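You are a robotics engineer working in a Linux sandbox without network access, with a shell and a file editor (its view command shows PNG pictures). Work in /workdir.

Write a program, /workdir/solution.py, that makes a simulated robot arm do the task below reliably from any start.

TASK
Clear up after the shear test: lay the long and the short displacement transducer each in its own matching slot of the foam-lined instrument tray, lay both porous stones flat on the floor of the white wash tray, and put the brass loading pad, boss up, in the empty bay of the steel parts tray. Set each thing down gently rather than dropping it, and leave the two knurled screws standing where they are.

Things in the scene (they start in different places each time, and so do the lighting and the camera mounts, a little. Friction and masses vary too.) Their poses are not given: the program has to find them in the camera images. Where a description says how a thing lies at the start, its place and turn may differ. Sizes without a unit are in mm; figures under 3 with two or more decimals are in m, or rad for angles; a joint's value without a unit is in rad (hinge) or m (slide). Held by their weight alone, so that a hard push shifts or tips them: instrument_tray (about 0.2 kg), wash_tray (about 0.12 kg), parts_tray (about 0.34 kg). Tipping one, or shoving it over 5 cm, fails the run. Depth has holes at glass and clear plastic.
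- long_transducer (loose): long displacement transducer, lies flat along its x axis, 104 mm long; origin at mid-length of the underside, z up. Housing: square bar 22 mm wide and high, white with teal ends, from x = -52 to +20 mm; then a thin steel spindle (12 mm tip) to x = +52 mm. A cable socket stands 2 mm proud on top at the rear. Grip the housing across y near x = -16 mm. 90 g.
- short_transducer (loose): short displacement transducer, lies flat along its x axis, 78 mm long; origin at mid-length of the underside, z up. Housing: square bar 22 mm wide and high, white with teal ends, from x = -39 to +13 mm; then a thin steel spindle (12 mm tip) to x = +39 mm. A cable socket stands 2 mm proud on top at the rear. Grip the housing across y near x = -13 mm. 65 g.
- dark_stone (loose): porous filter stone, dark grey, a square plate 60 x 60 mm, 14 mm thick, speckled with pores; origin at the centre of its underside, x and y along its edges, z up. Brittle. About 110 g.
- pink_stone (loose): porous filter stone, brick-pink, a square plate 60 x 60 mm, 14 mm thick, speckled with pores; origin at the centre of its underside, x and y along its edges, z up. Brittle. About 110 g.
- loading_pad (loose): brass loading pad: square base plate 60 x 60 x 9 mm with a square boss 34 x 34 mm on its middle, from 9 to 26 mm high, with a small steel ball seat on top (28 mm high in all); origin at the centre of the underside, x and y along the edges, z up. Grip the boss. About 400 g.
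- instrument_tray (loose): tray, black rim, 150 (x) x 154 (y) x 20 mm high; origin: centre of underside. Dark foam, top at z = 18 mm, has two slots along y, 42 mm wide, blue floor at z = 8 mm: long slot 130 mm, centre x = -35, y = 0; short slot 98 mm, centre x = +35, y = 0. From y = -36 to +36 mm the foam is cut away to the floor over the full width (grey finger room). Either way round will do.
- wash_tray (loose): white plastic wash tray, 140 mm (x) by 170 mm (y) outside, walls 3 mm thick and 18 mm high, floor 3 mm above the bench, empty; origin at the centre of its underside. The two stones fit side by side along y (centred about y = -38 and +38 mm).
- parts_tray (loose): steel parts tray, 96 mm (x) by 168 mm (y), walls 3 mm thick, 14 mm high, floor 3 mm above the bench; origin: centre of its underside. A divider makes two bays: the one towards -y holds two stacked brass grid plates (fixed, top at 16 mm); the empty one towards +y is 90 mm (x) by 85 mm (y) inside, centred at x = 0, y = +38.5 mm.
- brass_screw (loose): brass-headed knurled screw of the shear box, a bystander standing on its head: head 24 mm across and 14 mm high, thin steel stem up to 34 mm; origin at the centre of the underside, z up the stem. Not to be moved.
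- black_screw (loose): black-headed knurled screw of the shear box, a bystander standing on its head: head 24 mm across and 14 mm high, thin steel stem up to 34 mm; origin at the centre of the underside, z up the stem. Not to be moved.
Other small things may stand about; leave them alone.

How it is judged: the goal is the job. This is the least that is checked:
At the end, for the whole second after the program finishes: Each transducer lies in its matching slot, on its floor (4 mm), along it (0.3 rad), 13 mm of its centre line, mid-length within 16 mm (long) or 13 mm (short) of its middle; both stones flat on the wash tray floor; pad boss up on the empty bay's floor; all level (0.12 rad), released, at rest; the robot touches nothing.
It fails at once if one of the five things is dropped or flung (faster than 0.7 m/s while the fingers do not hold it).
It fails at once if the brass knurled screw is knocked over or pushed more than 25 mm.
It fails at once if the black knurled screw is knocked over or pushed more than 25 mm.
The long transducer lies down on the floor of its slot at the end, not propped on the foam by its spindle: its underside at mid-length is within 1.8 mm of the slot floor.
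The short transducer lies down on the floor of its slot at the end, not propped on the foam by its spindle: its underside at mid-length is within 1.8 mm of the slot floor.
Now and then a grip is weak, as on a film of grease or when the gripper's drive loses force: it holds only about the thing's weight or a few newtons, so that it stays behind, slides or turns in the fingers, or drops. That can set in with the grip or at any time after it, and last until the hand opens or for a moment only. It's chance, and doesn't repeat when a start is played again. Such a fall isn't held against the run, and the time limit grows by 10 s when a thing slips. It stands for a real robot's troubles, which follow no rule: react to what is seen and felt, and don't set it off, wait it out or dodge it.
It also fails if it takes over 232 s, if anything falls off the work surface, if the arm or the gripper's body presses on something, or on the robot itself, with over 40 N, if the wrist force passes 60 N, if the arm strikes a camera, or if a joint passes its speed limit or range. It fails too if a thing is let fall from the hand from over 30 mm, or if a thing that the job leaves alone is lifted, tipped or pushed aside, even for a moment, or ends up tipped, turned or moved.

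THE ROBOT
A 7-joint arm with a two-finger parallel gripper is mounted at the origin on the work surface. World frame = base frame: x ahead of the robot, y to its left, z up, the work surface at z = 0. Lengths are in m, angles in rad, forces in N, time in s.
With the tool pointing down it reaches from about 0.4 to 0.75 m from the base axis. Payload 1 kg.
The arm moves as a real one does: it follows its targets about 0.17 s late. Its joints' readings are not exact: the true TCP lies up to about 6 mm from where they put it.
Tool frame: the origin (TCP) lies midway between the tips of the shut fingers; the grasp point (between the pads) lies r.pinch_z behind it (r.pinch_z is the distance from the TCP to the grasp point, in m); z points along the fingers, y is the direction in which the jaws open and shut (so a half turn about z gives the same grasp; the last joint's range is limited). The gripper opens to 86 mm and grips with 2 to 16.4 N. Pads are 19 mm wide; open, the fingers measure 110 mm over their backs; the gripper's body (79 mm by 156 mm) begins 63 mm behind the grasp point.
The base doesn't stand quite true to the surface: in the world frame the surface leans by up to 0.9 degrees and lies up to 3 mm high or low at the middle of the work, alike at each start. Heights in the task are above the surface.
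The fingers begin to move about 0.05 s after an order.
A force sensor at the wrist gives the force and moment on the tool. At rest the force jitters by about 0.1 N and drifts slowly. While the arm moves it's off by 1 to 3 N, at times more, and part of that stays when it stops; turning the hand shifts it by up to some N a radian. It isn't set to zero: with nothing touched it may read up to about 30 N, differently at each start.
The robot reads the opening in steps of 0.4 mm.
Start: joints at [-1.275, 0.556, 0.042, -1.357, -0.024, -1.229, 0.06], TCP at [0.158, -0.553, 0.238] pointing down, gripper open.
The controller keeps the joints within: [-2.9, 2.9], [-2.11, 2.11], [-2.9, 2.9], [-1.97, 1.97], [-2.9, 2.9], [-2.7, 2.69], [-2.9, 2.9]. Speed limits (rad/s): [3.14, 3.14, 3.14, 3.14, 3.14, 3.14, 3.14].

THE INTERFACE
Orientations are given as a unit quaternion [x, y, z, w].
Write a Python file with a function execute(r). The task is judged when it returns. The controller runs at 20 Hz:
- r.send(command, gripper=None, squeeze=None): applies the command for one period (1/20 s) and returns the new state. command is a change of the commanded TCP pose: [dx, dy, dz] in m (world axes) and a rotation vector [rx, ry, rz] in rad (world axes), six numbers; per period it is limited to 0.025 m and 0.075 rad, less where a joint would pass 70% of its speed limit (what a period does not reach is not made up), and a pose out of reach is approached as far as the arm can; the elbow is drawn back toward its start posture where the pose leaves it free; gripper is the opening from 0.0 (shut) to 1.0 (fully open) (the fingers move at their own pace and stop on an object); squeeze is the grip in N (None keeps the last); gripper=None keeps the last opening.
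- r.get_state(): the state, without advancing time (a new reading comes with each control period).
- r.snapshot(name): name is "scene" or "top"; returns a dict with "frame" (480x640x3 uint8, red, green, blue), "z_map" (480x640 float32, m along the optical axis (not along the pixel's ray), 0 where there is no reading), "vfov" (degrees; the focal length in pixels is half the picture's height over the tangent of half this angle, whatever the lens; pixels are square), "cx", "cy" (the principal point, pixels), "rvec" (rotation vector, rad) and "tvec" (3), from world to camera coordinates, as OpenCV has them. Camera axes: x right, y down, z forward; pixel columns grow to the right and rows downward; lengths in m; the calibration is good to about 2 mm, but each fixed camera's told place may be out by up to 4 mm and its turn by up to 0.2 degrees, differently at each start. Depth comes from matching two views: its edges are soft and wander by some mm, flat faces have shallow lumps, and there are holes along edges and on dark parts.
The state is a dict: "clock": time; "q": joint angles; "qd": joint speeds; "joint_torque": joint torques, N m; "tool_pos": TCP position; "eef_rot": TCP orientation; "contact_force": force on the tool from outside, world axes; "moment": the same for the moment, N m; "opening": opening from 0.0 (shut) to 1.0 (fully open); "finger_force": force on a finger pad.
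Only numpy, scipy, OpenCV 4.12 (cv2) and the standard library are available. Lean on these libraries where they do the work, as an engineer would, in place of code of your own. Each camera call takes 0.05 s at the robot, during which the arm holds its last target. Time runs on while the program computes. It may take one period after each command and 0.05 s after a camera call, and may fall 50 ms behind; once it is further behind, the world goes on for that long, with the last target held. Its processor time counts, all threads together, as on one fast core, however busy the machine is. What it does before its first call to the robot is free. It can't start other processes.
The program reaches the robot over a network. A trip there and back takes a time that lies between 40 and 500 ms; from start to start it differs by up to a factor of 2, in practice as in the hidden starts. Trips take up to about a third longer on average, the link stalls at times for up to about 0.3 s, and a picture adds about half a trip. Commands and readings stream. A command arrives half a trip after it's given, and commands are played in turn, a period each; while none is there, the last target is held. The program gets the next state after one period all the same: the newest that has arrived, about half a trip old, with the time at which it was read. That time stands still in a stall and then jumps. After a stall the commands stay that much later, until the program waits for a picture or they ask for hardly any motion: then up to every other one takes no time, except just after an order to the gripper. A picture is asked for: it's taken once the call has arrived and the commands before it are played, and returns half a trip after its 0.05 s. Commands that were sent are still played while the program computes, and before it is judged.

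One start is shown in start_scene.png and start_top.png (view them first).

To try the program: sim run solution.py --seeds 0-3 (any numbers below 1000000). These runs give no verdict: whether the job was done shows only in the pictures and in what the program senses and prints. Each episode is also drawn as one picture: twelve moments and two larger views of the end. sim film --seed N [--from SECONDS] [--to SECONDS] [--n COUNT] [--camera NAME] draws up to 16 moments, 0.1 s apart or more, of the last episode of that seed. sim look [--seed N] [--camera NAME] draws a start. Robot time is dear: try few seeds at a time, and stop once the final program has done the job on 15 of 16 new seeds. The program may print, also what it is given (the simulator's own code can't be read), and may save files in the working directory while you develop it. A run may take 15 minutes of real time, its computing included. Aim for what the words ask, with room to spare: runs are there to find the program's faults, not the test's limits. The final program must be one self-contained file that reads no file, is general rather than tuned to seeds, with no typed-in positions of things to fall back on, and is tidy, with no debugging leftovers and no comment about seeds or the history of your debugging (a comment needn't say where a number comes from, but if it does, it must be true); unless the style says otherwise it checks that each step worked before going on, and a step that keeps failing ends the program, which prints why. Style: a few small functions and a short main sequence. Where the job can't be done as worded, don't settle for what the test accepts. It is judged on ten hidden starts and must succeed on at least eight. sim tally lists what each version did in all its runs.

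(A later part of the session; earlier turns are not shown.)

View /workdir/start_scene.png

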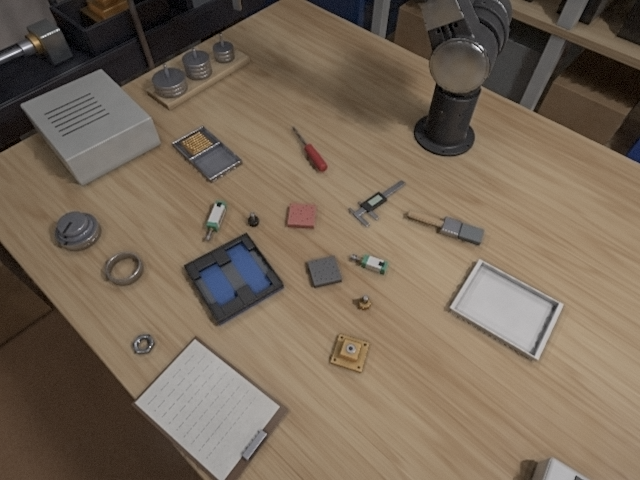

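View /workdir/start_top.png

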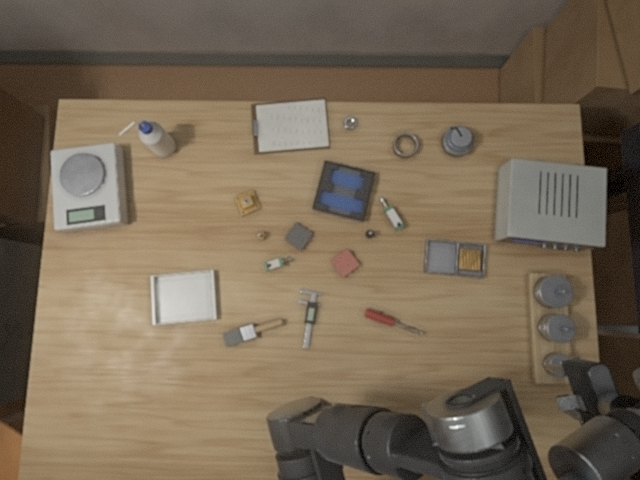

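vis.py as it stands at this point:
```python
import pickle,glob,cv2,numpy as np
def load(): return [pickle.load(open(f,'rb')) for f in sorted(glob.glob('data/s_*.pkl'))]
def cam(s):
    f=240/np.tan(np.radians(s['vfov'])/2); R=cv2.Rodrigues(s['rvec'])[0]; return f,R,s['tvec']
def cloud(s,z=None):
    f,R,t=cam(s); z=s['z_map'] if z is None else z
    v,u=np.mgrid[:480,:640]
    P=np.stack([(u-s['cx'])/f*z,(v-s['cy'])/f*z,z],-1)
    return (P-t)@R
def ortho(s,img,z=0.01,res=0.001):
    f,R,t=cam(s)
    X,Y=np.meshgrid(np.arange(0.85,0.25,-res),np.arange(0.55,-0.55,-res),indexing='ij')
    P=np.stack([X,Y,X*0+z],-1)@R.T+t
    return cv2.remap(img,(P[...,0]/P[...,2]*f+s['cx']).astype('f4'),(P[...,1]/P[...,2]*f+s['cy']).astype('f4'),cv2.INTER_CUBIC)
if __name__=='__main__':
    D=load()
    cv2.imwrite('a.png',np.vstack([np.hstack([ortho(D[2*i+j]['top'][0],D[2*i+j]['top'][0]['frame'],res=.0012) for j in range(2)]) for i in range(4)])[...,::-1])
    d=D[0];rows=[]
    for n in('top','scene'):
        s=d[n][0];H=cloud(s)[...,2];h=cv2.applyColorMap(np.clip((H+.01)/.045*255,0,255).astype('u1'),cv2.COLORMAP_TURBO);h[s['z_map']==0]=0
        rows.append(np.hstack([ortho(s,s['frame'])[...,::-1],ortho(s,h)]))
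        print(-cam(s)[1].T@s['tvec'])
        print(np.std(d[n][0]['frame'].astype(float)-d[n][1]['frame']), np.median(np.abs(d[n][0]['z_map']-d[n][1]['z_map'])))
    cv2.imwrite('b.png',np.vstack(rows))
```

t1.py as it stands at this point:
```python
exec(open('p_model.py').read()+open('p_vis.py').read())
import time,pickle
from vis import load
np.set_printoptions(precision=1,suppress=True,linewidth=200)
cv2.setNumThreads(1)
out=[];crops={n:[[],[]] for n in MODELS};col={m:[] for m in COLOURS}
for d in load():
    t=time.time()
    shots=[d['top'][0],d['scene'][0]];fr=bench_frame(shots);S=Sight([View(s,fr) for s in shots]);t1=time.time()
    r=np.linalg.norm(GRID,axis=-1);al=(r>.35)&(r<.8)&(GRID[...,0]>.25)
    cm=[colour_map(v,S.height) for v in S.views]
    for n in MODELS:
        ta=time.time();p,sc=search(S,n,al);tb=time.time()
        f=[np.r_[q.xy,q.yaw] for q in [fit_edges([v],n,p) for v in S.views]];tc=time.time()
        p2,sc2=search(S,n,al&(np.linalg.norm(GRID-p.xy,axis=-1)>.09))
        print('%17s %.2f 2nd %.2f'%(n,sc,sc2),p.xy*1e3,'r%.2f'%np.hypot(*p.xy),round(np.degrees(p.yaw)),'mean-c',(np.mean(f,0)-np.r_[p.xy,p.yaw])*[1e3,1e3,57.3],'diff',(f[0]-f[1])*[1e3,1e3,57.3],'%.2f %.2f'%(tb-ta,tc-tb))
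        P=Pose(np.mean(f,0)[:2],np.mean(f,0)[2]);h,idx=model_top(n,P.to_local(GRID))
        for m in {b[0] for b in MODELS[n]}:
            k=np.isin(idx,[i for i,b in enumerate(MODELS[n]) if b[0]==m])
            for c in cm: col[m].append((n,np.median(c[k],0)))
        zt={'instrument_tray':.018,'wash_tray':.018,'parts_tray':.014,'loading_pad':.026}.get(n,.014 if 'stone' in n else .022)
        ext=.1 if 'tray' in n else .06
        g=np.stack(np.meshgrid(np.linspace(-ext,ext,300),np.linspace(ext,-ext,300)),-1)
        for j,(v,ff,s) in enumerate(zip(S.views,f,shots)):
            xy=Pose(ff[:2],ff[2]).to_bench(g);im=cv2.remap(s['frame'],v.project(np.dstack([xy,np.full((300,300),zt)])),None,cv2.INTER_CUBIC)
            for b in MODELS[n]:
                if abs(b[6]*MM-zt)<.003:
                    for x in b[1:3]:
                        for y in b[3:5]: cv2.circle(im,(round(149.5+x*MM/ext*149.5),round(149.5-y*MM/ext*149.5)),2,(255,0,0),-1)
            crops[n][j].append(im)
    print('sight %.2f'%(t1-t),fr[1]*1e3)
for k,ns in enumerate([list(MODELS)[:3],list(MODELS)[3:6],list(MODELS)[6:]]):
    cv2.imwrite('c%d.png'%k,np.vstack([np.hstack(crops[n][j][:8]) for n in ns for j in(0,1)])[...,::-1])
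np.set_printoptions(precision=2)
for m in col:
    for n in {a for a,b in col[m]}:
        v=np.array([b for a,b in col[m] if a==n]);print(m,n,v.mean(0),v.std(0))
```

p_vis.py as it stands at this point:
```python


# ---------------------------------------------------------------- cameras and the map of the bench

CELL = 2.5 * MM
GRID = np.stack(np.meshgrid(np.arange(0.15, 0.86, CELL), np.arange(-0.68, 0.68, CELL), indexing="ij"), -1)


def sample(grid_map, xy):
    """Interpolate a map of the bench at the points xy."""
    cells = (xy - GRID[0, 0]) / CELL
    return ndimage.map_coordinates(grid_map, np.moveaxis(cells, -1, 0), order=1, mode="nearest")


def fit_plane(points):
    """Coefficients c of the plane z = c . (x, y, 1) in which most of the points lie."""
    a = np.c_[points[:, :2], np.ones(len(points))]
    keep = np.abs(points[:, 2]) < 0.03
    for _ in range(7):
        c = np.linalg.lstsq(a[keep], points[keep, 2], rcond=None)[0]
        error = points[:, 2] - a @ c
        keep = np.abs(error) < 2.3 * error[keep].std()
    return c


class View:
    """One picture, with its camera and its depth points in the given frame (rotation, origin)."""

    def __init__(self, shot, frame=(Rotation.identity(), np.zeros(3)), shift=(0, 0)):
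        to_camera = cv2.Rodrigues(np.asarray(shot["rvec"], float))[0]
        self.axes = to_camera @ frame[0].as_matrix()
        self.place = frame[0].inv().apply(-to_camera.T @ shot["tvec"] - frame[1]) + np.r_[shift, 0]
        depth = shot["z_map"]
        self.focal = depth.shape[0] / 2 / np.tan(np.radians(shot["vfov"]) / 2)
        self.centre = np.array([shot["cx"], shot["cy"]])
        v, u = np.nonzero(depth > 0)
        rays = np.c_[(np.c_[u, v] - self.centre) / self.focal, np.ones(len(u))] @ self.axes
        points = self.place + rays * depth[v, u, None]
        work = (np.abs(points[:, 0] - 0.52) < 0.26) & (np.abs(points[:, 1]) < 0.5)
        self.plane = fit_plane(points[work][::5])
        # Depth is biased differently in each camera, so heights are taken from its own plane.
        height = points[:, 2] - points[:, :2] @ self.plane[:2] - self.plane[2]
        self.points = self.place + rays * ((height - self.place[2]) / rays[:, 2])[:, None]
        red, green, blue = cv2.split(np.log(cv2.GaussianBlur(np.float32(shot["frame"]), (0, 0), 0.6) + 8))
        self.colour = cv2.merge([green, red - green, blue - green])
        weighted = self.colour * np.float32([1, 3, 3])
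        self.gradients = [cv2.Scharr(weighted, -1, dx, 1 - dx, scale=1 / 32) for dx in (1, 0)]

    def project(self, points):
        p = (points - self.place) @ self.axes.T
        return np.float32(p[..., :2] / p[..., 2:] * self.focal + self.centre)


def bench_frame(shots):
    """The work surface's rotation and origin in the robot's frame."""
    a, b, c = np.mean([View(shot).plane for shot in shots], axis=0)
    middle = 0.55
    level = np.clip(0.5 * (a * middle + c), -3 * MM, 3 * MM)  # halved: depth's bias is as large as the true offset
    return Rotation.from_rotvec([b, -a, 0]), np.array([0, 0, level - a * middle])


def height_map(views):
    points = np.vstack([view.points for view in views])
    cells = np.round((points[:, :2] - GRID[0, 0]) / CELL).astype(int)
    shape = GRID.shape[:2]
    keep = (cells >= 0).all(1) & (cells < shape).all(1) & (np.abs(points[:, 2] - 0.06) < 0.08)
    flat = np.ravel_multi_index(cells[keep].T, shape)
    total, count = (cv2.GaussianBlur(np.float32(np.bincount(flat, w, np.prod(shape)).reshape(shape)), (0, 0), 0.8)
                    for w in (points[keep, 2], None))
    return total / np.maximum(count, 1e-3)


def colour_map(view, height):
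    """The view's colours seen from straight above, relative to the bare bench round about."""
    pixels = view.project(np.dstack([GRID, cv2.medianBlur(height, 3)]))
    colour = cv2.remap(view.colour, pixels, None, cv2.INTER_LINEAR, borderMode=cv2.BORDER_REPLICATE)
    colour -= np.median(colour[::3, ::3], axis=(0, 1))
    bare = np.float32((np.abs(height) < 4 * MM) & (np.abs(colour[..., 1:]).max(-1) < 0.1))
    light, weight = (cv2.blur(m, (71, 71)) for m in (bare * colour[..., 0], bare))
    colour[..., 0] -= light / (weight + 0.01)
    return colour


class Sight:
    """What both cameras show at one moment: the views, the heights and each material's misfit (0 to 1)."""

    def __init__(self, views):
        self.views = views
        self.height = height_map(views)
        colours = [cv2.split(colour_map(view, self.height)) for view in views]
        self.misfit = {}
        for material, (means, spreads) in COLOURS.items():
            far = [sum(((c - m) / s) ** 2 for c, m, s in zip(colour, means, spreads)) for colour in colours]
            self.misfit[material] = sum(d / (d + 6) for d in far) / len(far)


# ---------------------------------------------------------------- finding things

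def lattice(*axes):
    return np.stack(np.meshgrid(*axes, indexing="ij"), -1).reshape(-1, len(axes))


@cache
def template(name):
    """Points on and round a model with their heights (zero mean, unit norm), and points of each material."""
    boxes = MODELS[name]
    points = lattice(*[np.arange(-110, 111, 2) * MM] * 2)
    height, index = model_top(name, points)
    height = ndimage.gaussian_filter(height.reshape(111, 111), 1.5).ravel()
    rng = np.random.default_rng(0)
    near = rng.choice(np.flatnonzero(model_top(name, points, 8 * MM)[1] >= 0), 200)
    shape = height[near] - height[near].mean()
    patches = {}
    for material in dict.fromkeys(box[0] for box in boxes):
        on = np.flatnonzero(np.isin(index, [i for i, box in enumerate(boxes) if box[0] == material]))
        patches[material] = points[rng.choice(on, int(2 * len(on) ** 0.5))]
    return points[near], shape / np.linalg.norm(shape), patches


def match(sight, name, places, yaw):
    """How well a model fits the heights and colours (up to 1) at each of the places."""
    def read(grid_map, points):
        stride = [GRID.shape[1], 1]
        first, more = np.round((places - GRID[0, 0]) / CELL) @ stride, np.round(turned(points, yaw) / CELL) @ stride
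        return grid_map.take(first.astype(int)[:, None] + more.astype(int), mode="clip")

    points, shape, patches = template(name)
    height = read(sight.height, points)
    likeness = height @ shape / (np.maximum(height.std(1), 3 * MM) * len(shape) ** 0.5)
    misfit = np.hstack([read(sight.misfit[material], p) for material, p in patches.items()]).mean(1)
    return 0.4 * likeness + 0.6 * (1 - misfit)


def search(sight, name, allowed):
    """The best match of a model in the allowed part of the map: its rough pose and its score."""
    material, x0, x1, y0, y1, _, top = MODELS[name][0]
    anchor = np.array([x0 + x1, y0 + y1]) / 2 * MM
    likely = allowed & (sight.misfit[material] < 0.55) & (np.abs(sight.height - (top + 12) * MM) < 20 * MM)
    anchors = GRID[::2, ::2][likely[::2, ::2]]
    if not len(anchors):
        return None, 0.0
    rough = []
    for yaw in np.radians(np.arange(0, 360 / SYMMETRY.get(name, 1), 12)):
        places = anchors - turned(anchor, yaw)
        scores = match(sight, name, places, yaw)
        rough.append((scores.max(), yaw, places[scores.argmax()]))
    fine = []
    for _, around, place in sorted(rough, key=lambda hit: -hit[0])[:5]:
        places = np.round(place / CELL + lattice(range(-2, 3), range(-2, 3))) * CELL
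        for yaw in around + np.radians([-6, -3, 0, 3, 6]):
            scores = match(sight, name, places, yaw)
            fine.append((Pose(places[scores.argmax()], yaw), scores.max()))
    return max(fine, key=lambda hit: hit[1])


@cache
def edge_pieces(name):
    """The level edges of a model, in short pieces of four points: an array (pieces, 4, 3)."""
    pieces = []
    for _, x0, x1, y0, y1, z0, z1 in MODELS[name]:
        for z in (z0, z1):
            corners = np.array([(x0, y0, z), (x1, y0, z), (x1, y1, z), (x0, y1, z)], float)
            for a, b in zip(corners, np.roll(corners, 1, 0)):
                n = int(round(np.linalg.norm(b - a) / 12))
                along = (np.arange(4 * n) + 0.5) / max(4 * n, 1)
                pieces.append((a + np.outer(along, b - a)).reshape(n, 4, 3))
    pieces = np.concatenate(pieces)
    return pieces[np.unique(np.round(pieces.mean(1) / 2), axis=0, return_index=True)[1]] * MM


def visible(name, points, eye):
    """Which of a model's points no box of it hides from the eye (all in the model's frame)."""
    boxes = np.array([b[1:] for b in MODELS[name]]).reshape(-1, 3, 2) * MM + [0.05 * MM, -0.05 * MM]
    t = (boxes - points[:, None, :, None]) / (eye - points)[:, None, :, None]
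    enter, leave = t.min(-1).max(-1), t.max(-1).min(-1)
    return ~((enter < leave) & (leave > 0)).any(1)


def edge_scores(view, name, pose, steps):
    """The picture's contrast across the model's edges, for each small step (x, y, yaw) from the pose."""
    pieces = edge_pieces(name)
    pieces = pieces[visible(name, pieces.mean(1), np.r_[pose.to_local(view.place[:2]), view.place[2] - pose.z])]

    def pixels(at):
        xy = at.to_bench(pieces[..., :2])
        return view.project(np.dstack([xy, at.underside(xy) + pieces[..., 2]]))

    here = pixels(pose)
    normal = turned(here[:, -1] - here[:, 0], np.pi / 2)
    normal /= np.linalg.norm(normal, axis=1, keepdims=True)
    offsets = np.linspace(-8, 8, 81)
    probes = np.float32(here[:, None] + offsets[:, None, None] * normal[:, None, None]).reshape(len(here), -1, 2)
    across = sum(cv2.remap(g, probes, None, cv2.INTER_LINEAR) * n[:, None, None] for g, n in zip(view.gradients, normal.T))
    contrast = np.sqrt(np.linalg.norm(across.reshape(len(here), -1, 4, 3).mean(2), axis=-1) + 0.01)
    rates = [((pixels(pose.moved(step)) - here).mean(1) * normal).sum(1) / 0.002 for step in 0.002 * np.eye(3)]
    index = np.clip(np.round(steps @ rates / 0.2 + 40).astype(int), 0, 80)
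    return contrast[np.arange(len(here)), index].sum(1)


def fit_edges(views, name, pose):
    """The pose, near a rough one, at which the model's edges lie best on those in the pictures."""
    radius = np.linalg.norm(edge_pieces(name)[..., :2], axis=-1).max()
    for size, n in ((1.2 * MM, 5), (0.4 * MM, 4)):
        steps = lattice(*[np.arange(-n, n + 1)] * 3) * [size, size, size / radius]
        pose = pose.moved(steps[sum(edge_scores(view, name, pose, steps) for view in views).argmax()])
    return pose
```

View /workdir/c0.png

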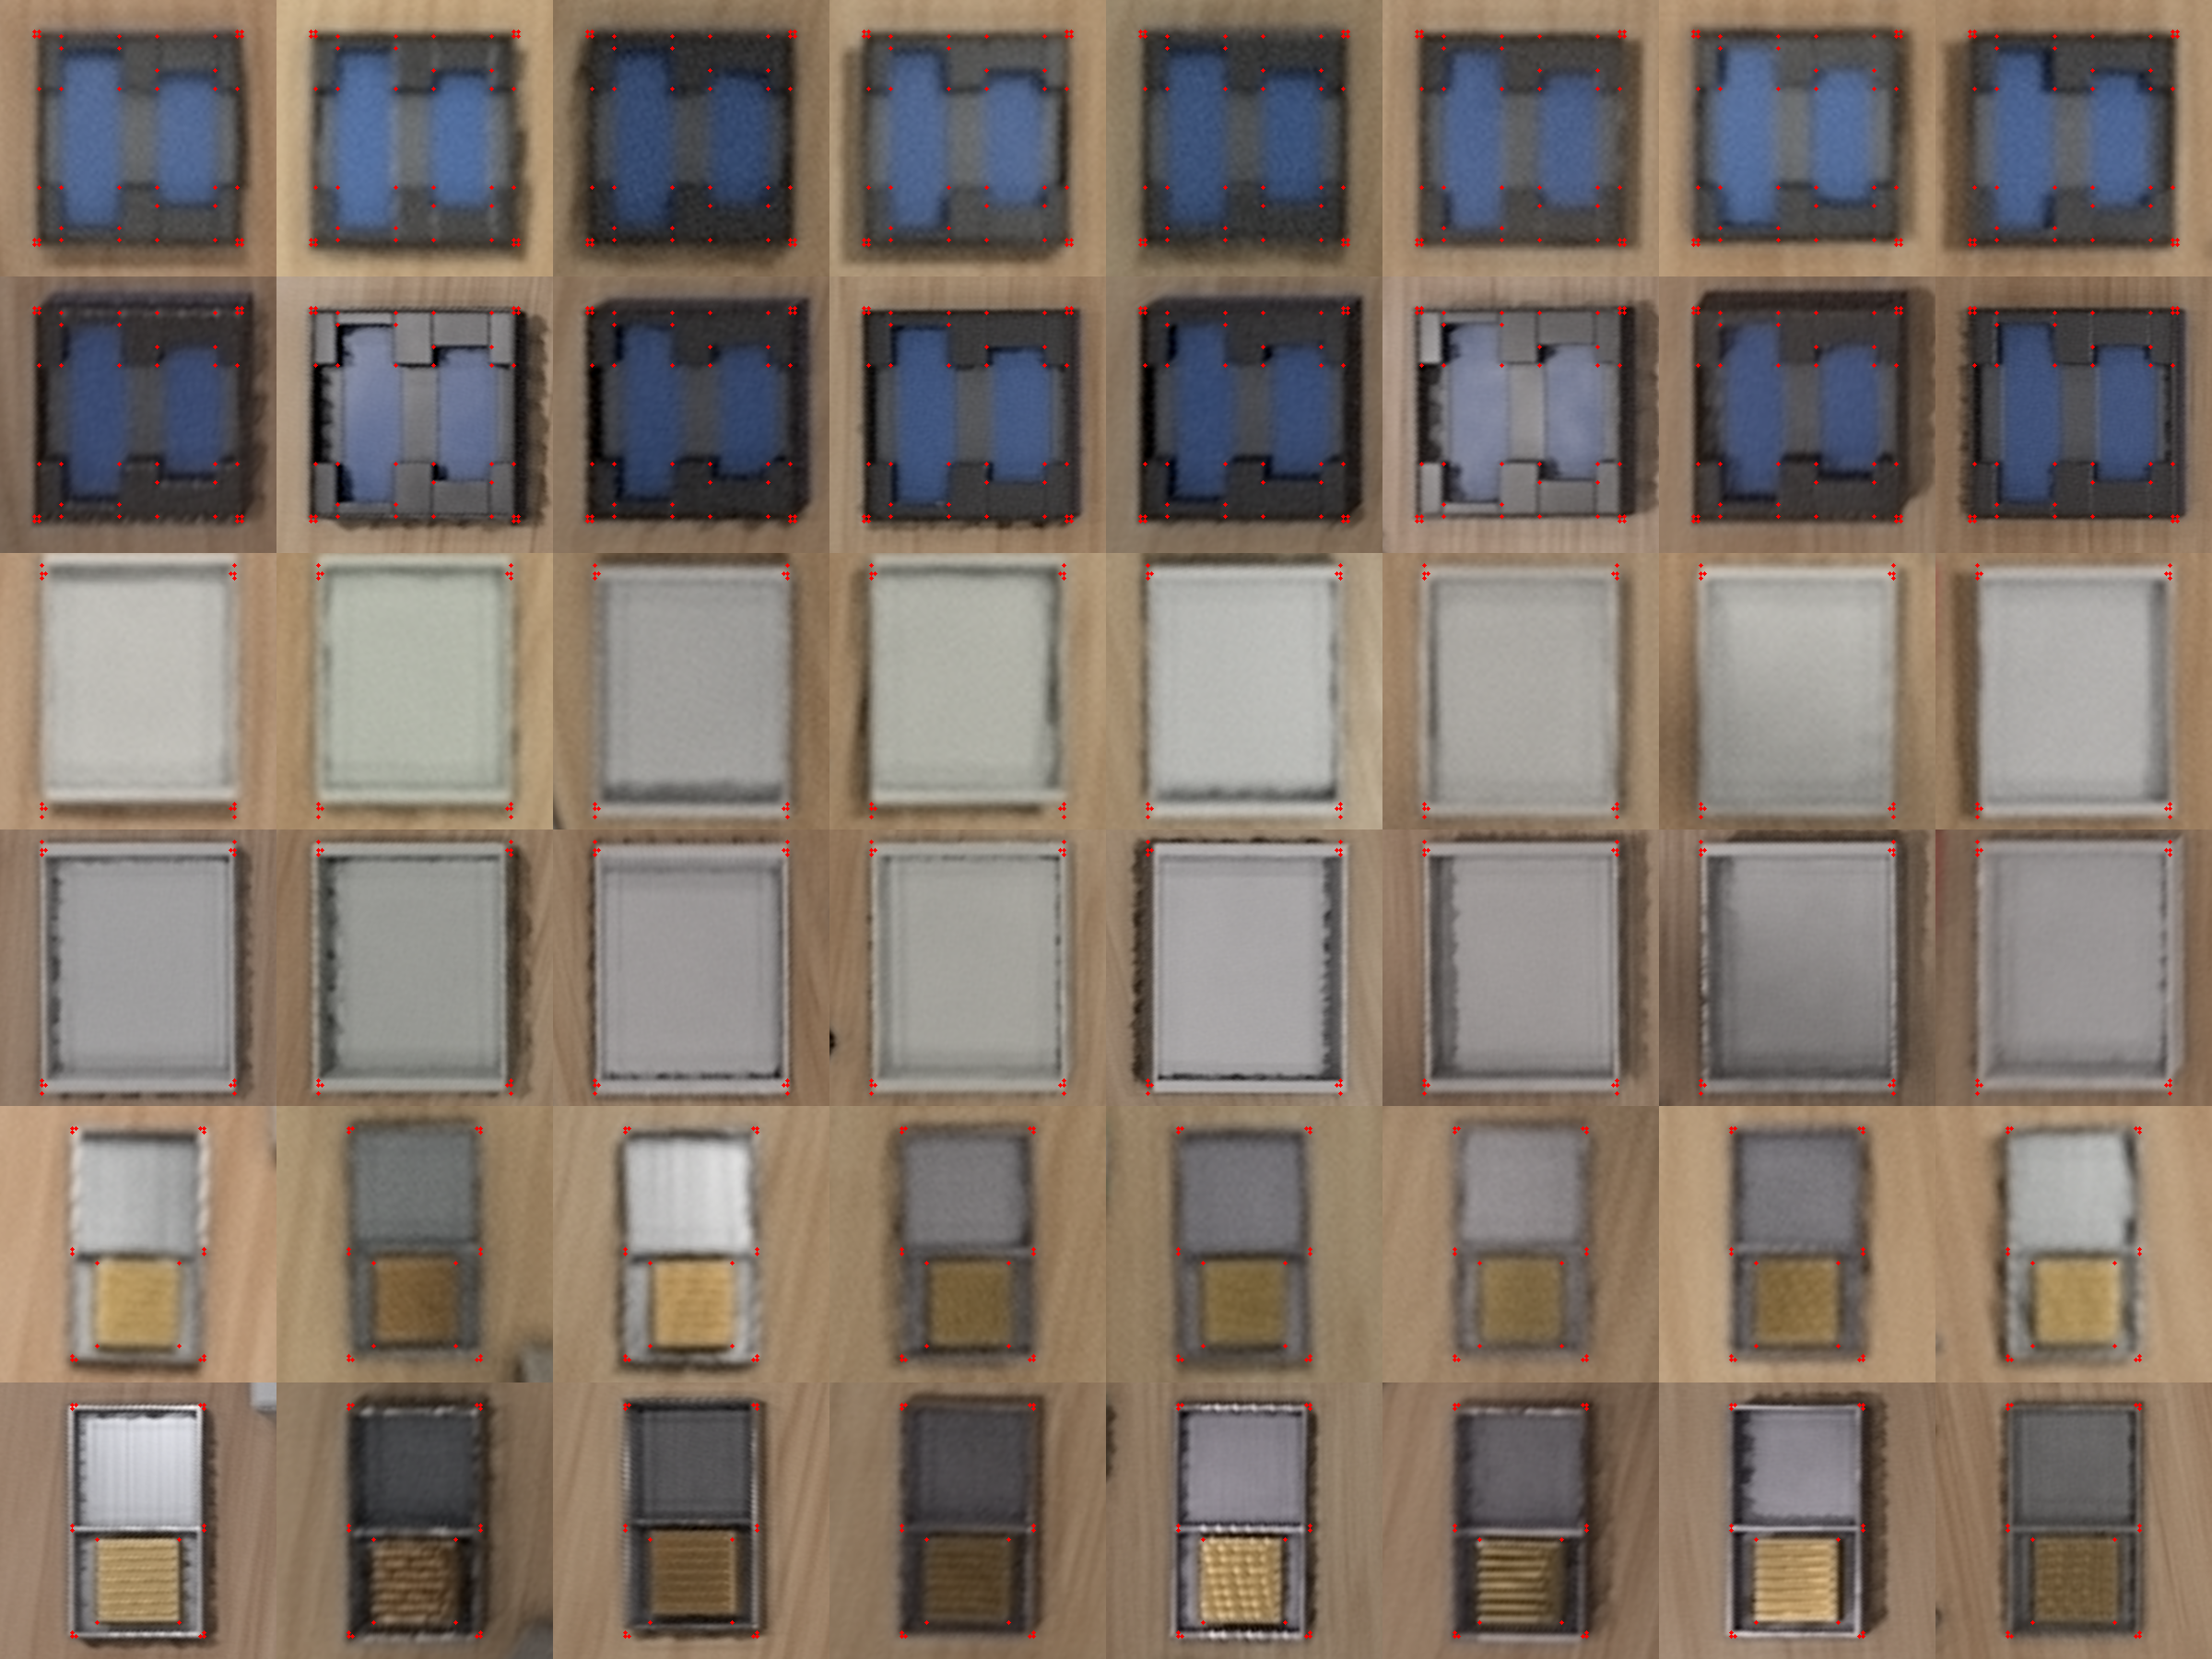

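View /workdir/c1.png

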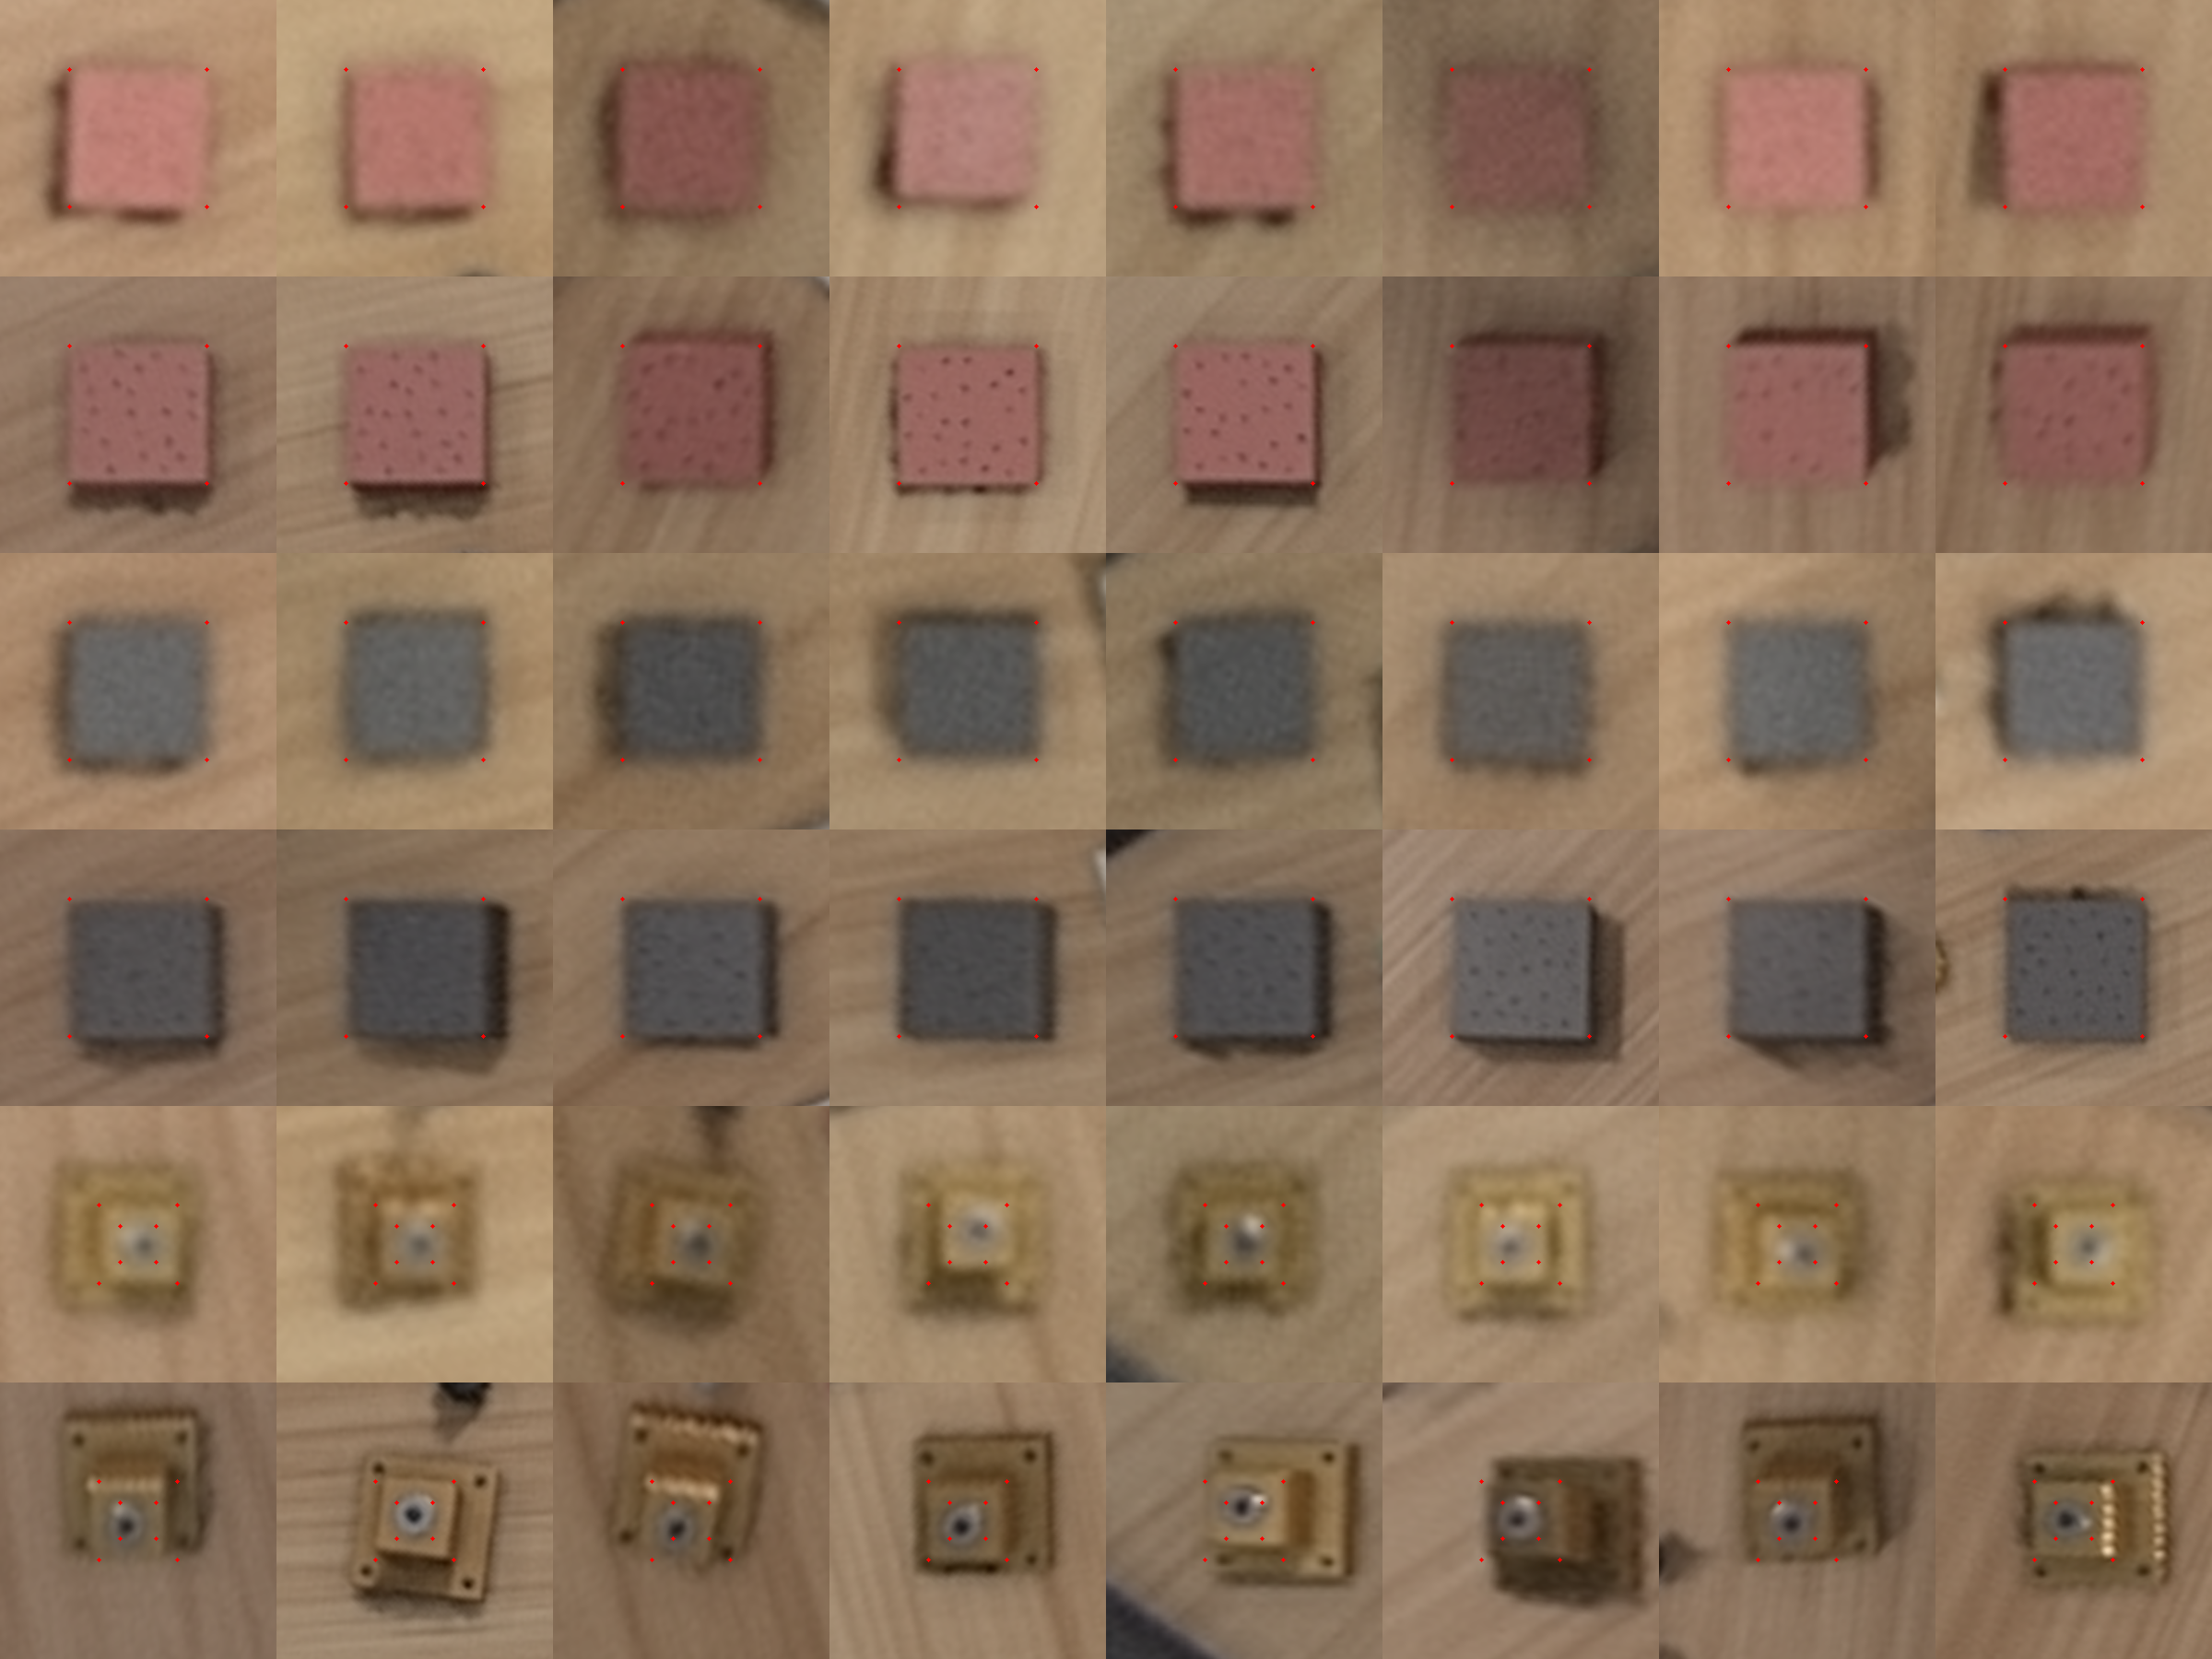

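```bash
cd /workdir; cat > t2.py <<'E'
import pickle,sys
from vis import load
base=open('p_model.py').read()+open('p_vis.py').read()
base=base.replace("for size, n in ((1.2 * MM, 5), (0.4 * MM, 4)):","for size, n in ((1.2 * MM, 5), (0.8 * MM, 4), (0.3 * MM, 3)):").replace("size / radius]","1.5 * size / radius]")
old="contrast = np.sqrt(np.linalg.norm(across.reshape(len(here), -1, 4, 3).mean(2), axis=-1) + 0.01)"
def var(e): return base.replace(old,"a=across.reshape(len(here), -1, 4, 3).mean(2);L=abs(a[...,0]);C=np.linalg.norm(a[...,1:],axis=-1);contrast="+e)
V={'base':base,'sep':var("np.sqrt(L+.01)+np.sqrt(C+.01)"),'sep2':var("np.sqrt(L+.01)+2*np.sqrt(C+.01)"),'chroma':var("np.sqrt(C+.01)"),'lin':var("np.sqrt(L+.01)+5*C"),'lin2':var("L+2*C"),'sat':var("L/(L+.06)+C/(C+.06)"),'linnorm':var("np.hypot(L,C)")}
D=load()
for k,src in V.items():
    exec(src);res=[];np.set_printoptions(precision=1,suppress=True,linewidth=200)
    if k=='base':
        SS=[]
        for d in D:
            shots=[d['top'][0],d['scene'][0]];fr=bench_frame(shots);S=Sight([View(s,fr) for s in shots]);r=np.linalg.norm(GRID,axis=-1);al=(r>.35)&(r<.8)&(GRID[...,0]>.25)
            SS.append((S,{n:search(S,n,al)[0] for n in MODELS}))
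    for S,P in SS:
        f=np.array([[np.r_[q.xy,q.yaw] for q in [fit_edges([v],n,P[n]) for v in S.views]] for n in MODELS]);df=(f[:,0]-f[:,1]);df[:,:2]-=np.median(df[:,:2],0);res.append(df*[1e3,1e3,57.3])
    res=np.array(res);print('%8s'%k,np.sqrt((res[...,:2]**2).sum(-1).mean(0)),np.sqrt((res[...,2]**2).mean(0)),np.sqrt((res[...,:2]**2).sum(-1).mean()).round(2))
E
OMP_NUM_THREADS=1 python3 t2.py
```

```text
    base [2.3 5.8 4.7 1.3 0.9 6.2 2.4 2. ] [0.2 0.4 0.9 1.5 0.8 2.3 2.  4. ] 3.73
     sep [3.2 5.3 5.  2.7 1.7 5.6 2.4 1.8] [0.3 0.4 1.2 1.3 1.7 2.7 1.5 4.1] 3.77
    sep2 [3.1 3.8 3.7 1.7 2.  6.3 2.2 1.9] [0.3 0.4 0.9 1.4 0.9 2.4 1.9 3.8] 3.43
  chroma [6.  3.3 5.  1.2 5.1 5.4 1.8 4. ] [1.3 0.4 0.6 1.  1.2 4.4 0.9 1.8] 4.3
     lin [3.1 4.9 3.9 1.2 2.9 5.7 2.1 1.8] [0.3 0.3 0.7 1.4 1.7 1.8 1.8 4. ] 3.52
    lin2 [2.5 4.2 4.4 1.1 1.7 5.9 2.3 1.8] [0.4 0.4 0.6 1.5 1.3 1.6 1.9 3.9] 3.37
     sat [3.7 4.2 5.5 3.1 2.4 6.  1.9 1.3] [0.7 0.4 0.8 1.6 1.2 1.7 3.  5. ] 3.85
 linnorm [2.1 6.  4.8 1.5 1.  5.9 1.9 2.2] [0.2 0.3 0.8 1.5 1.  2.1 2.  3.9] 3.7
```

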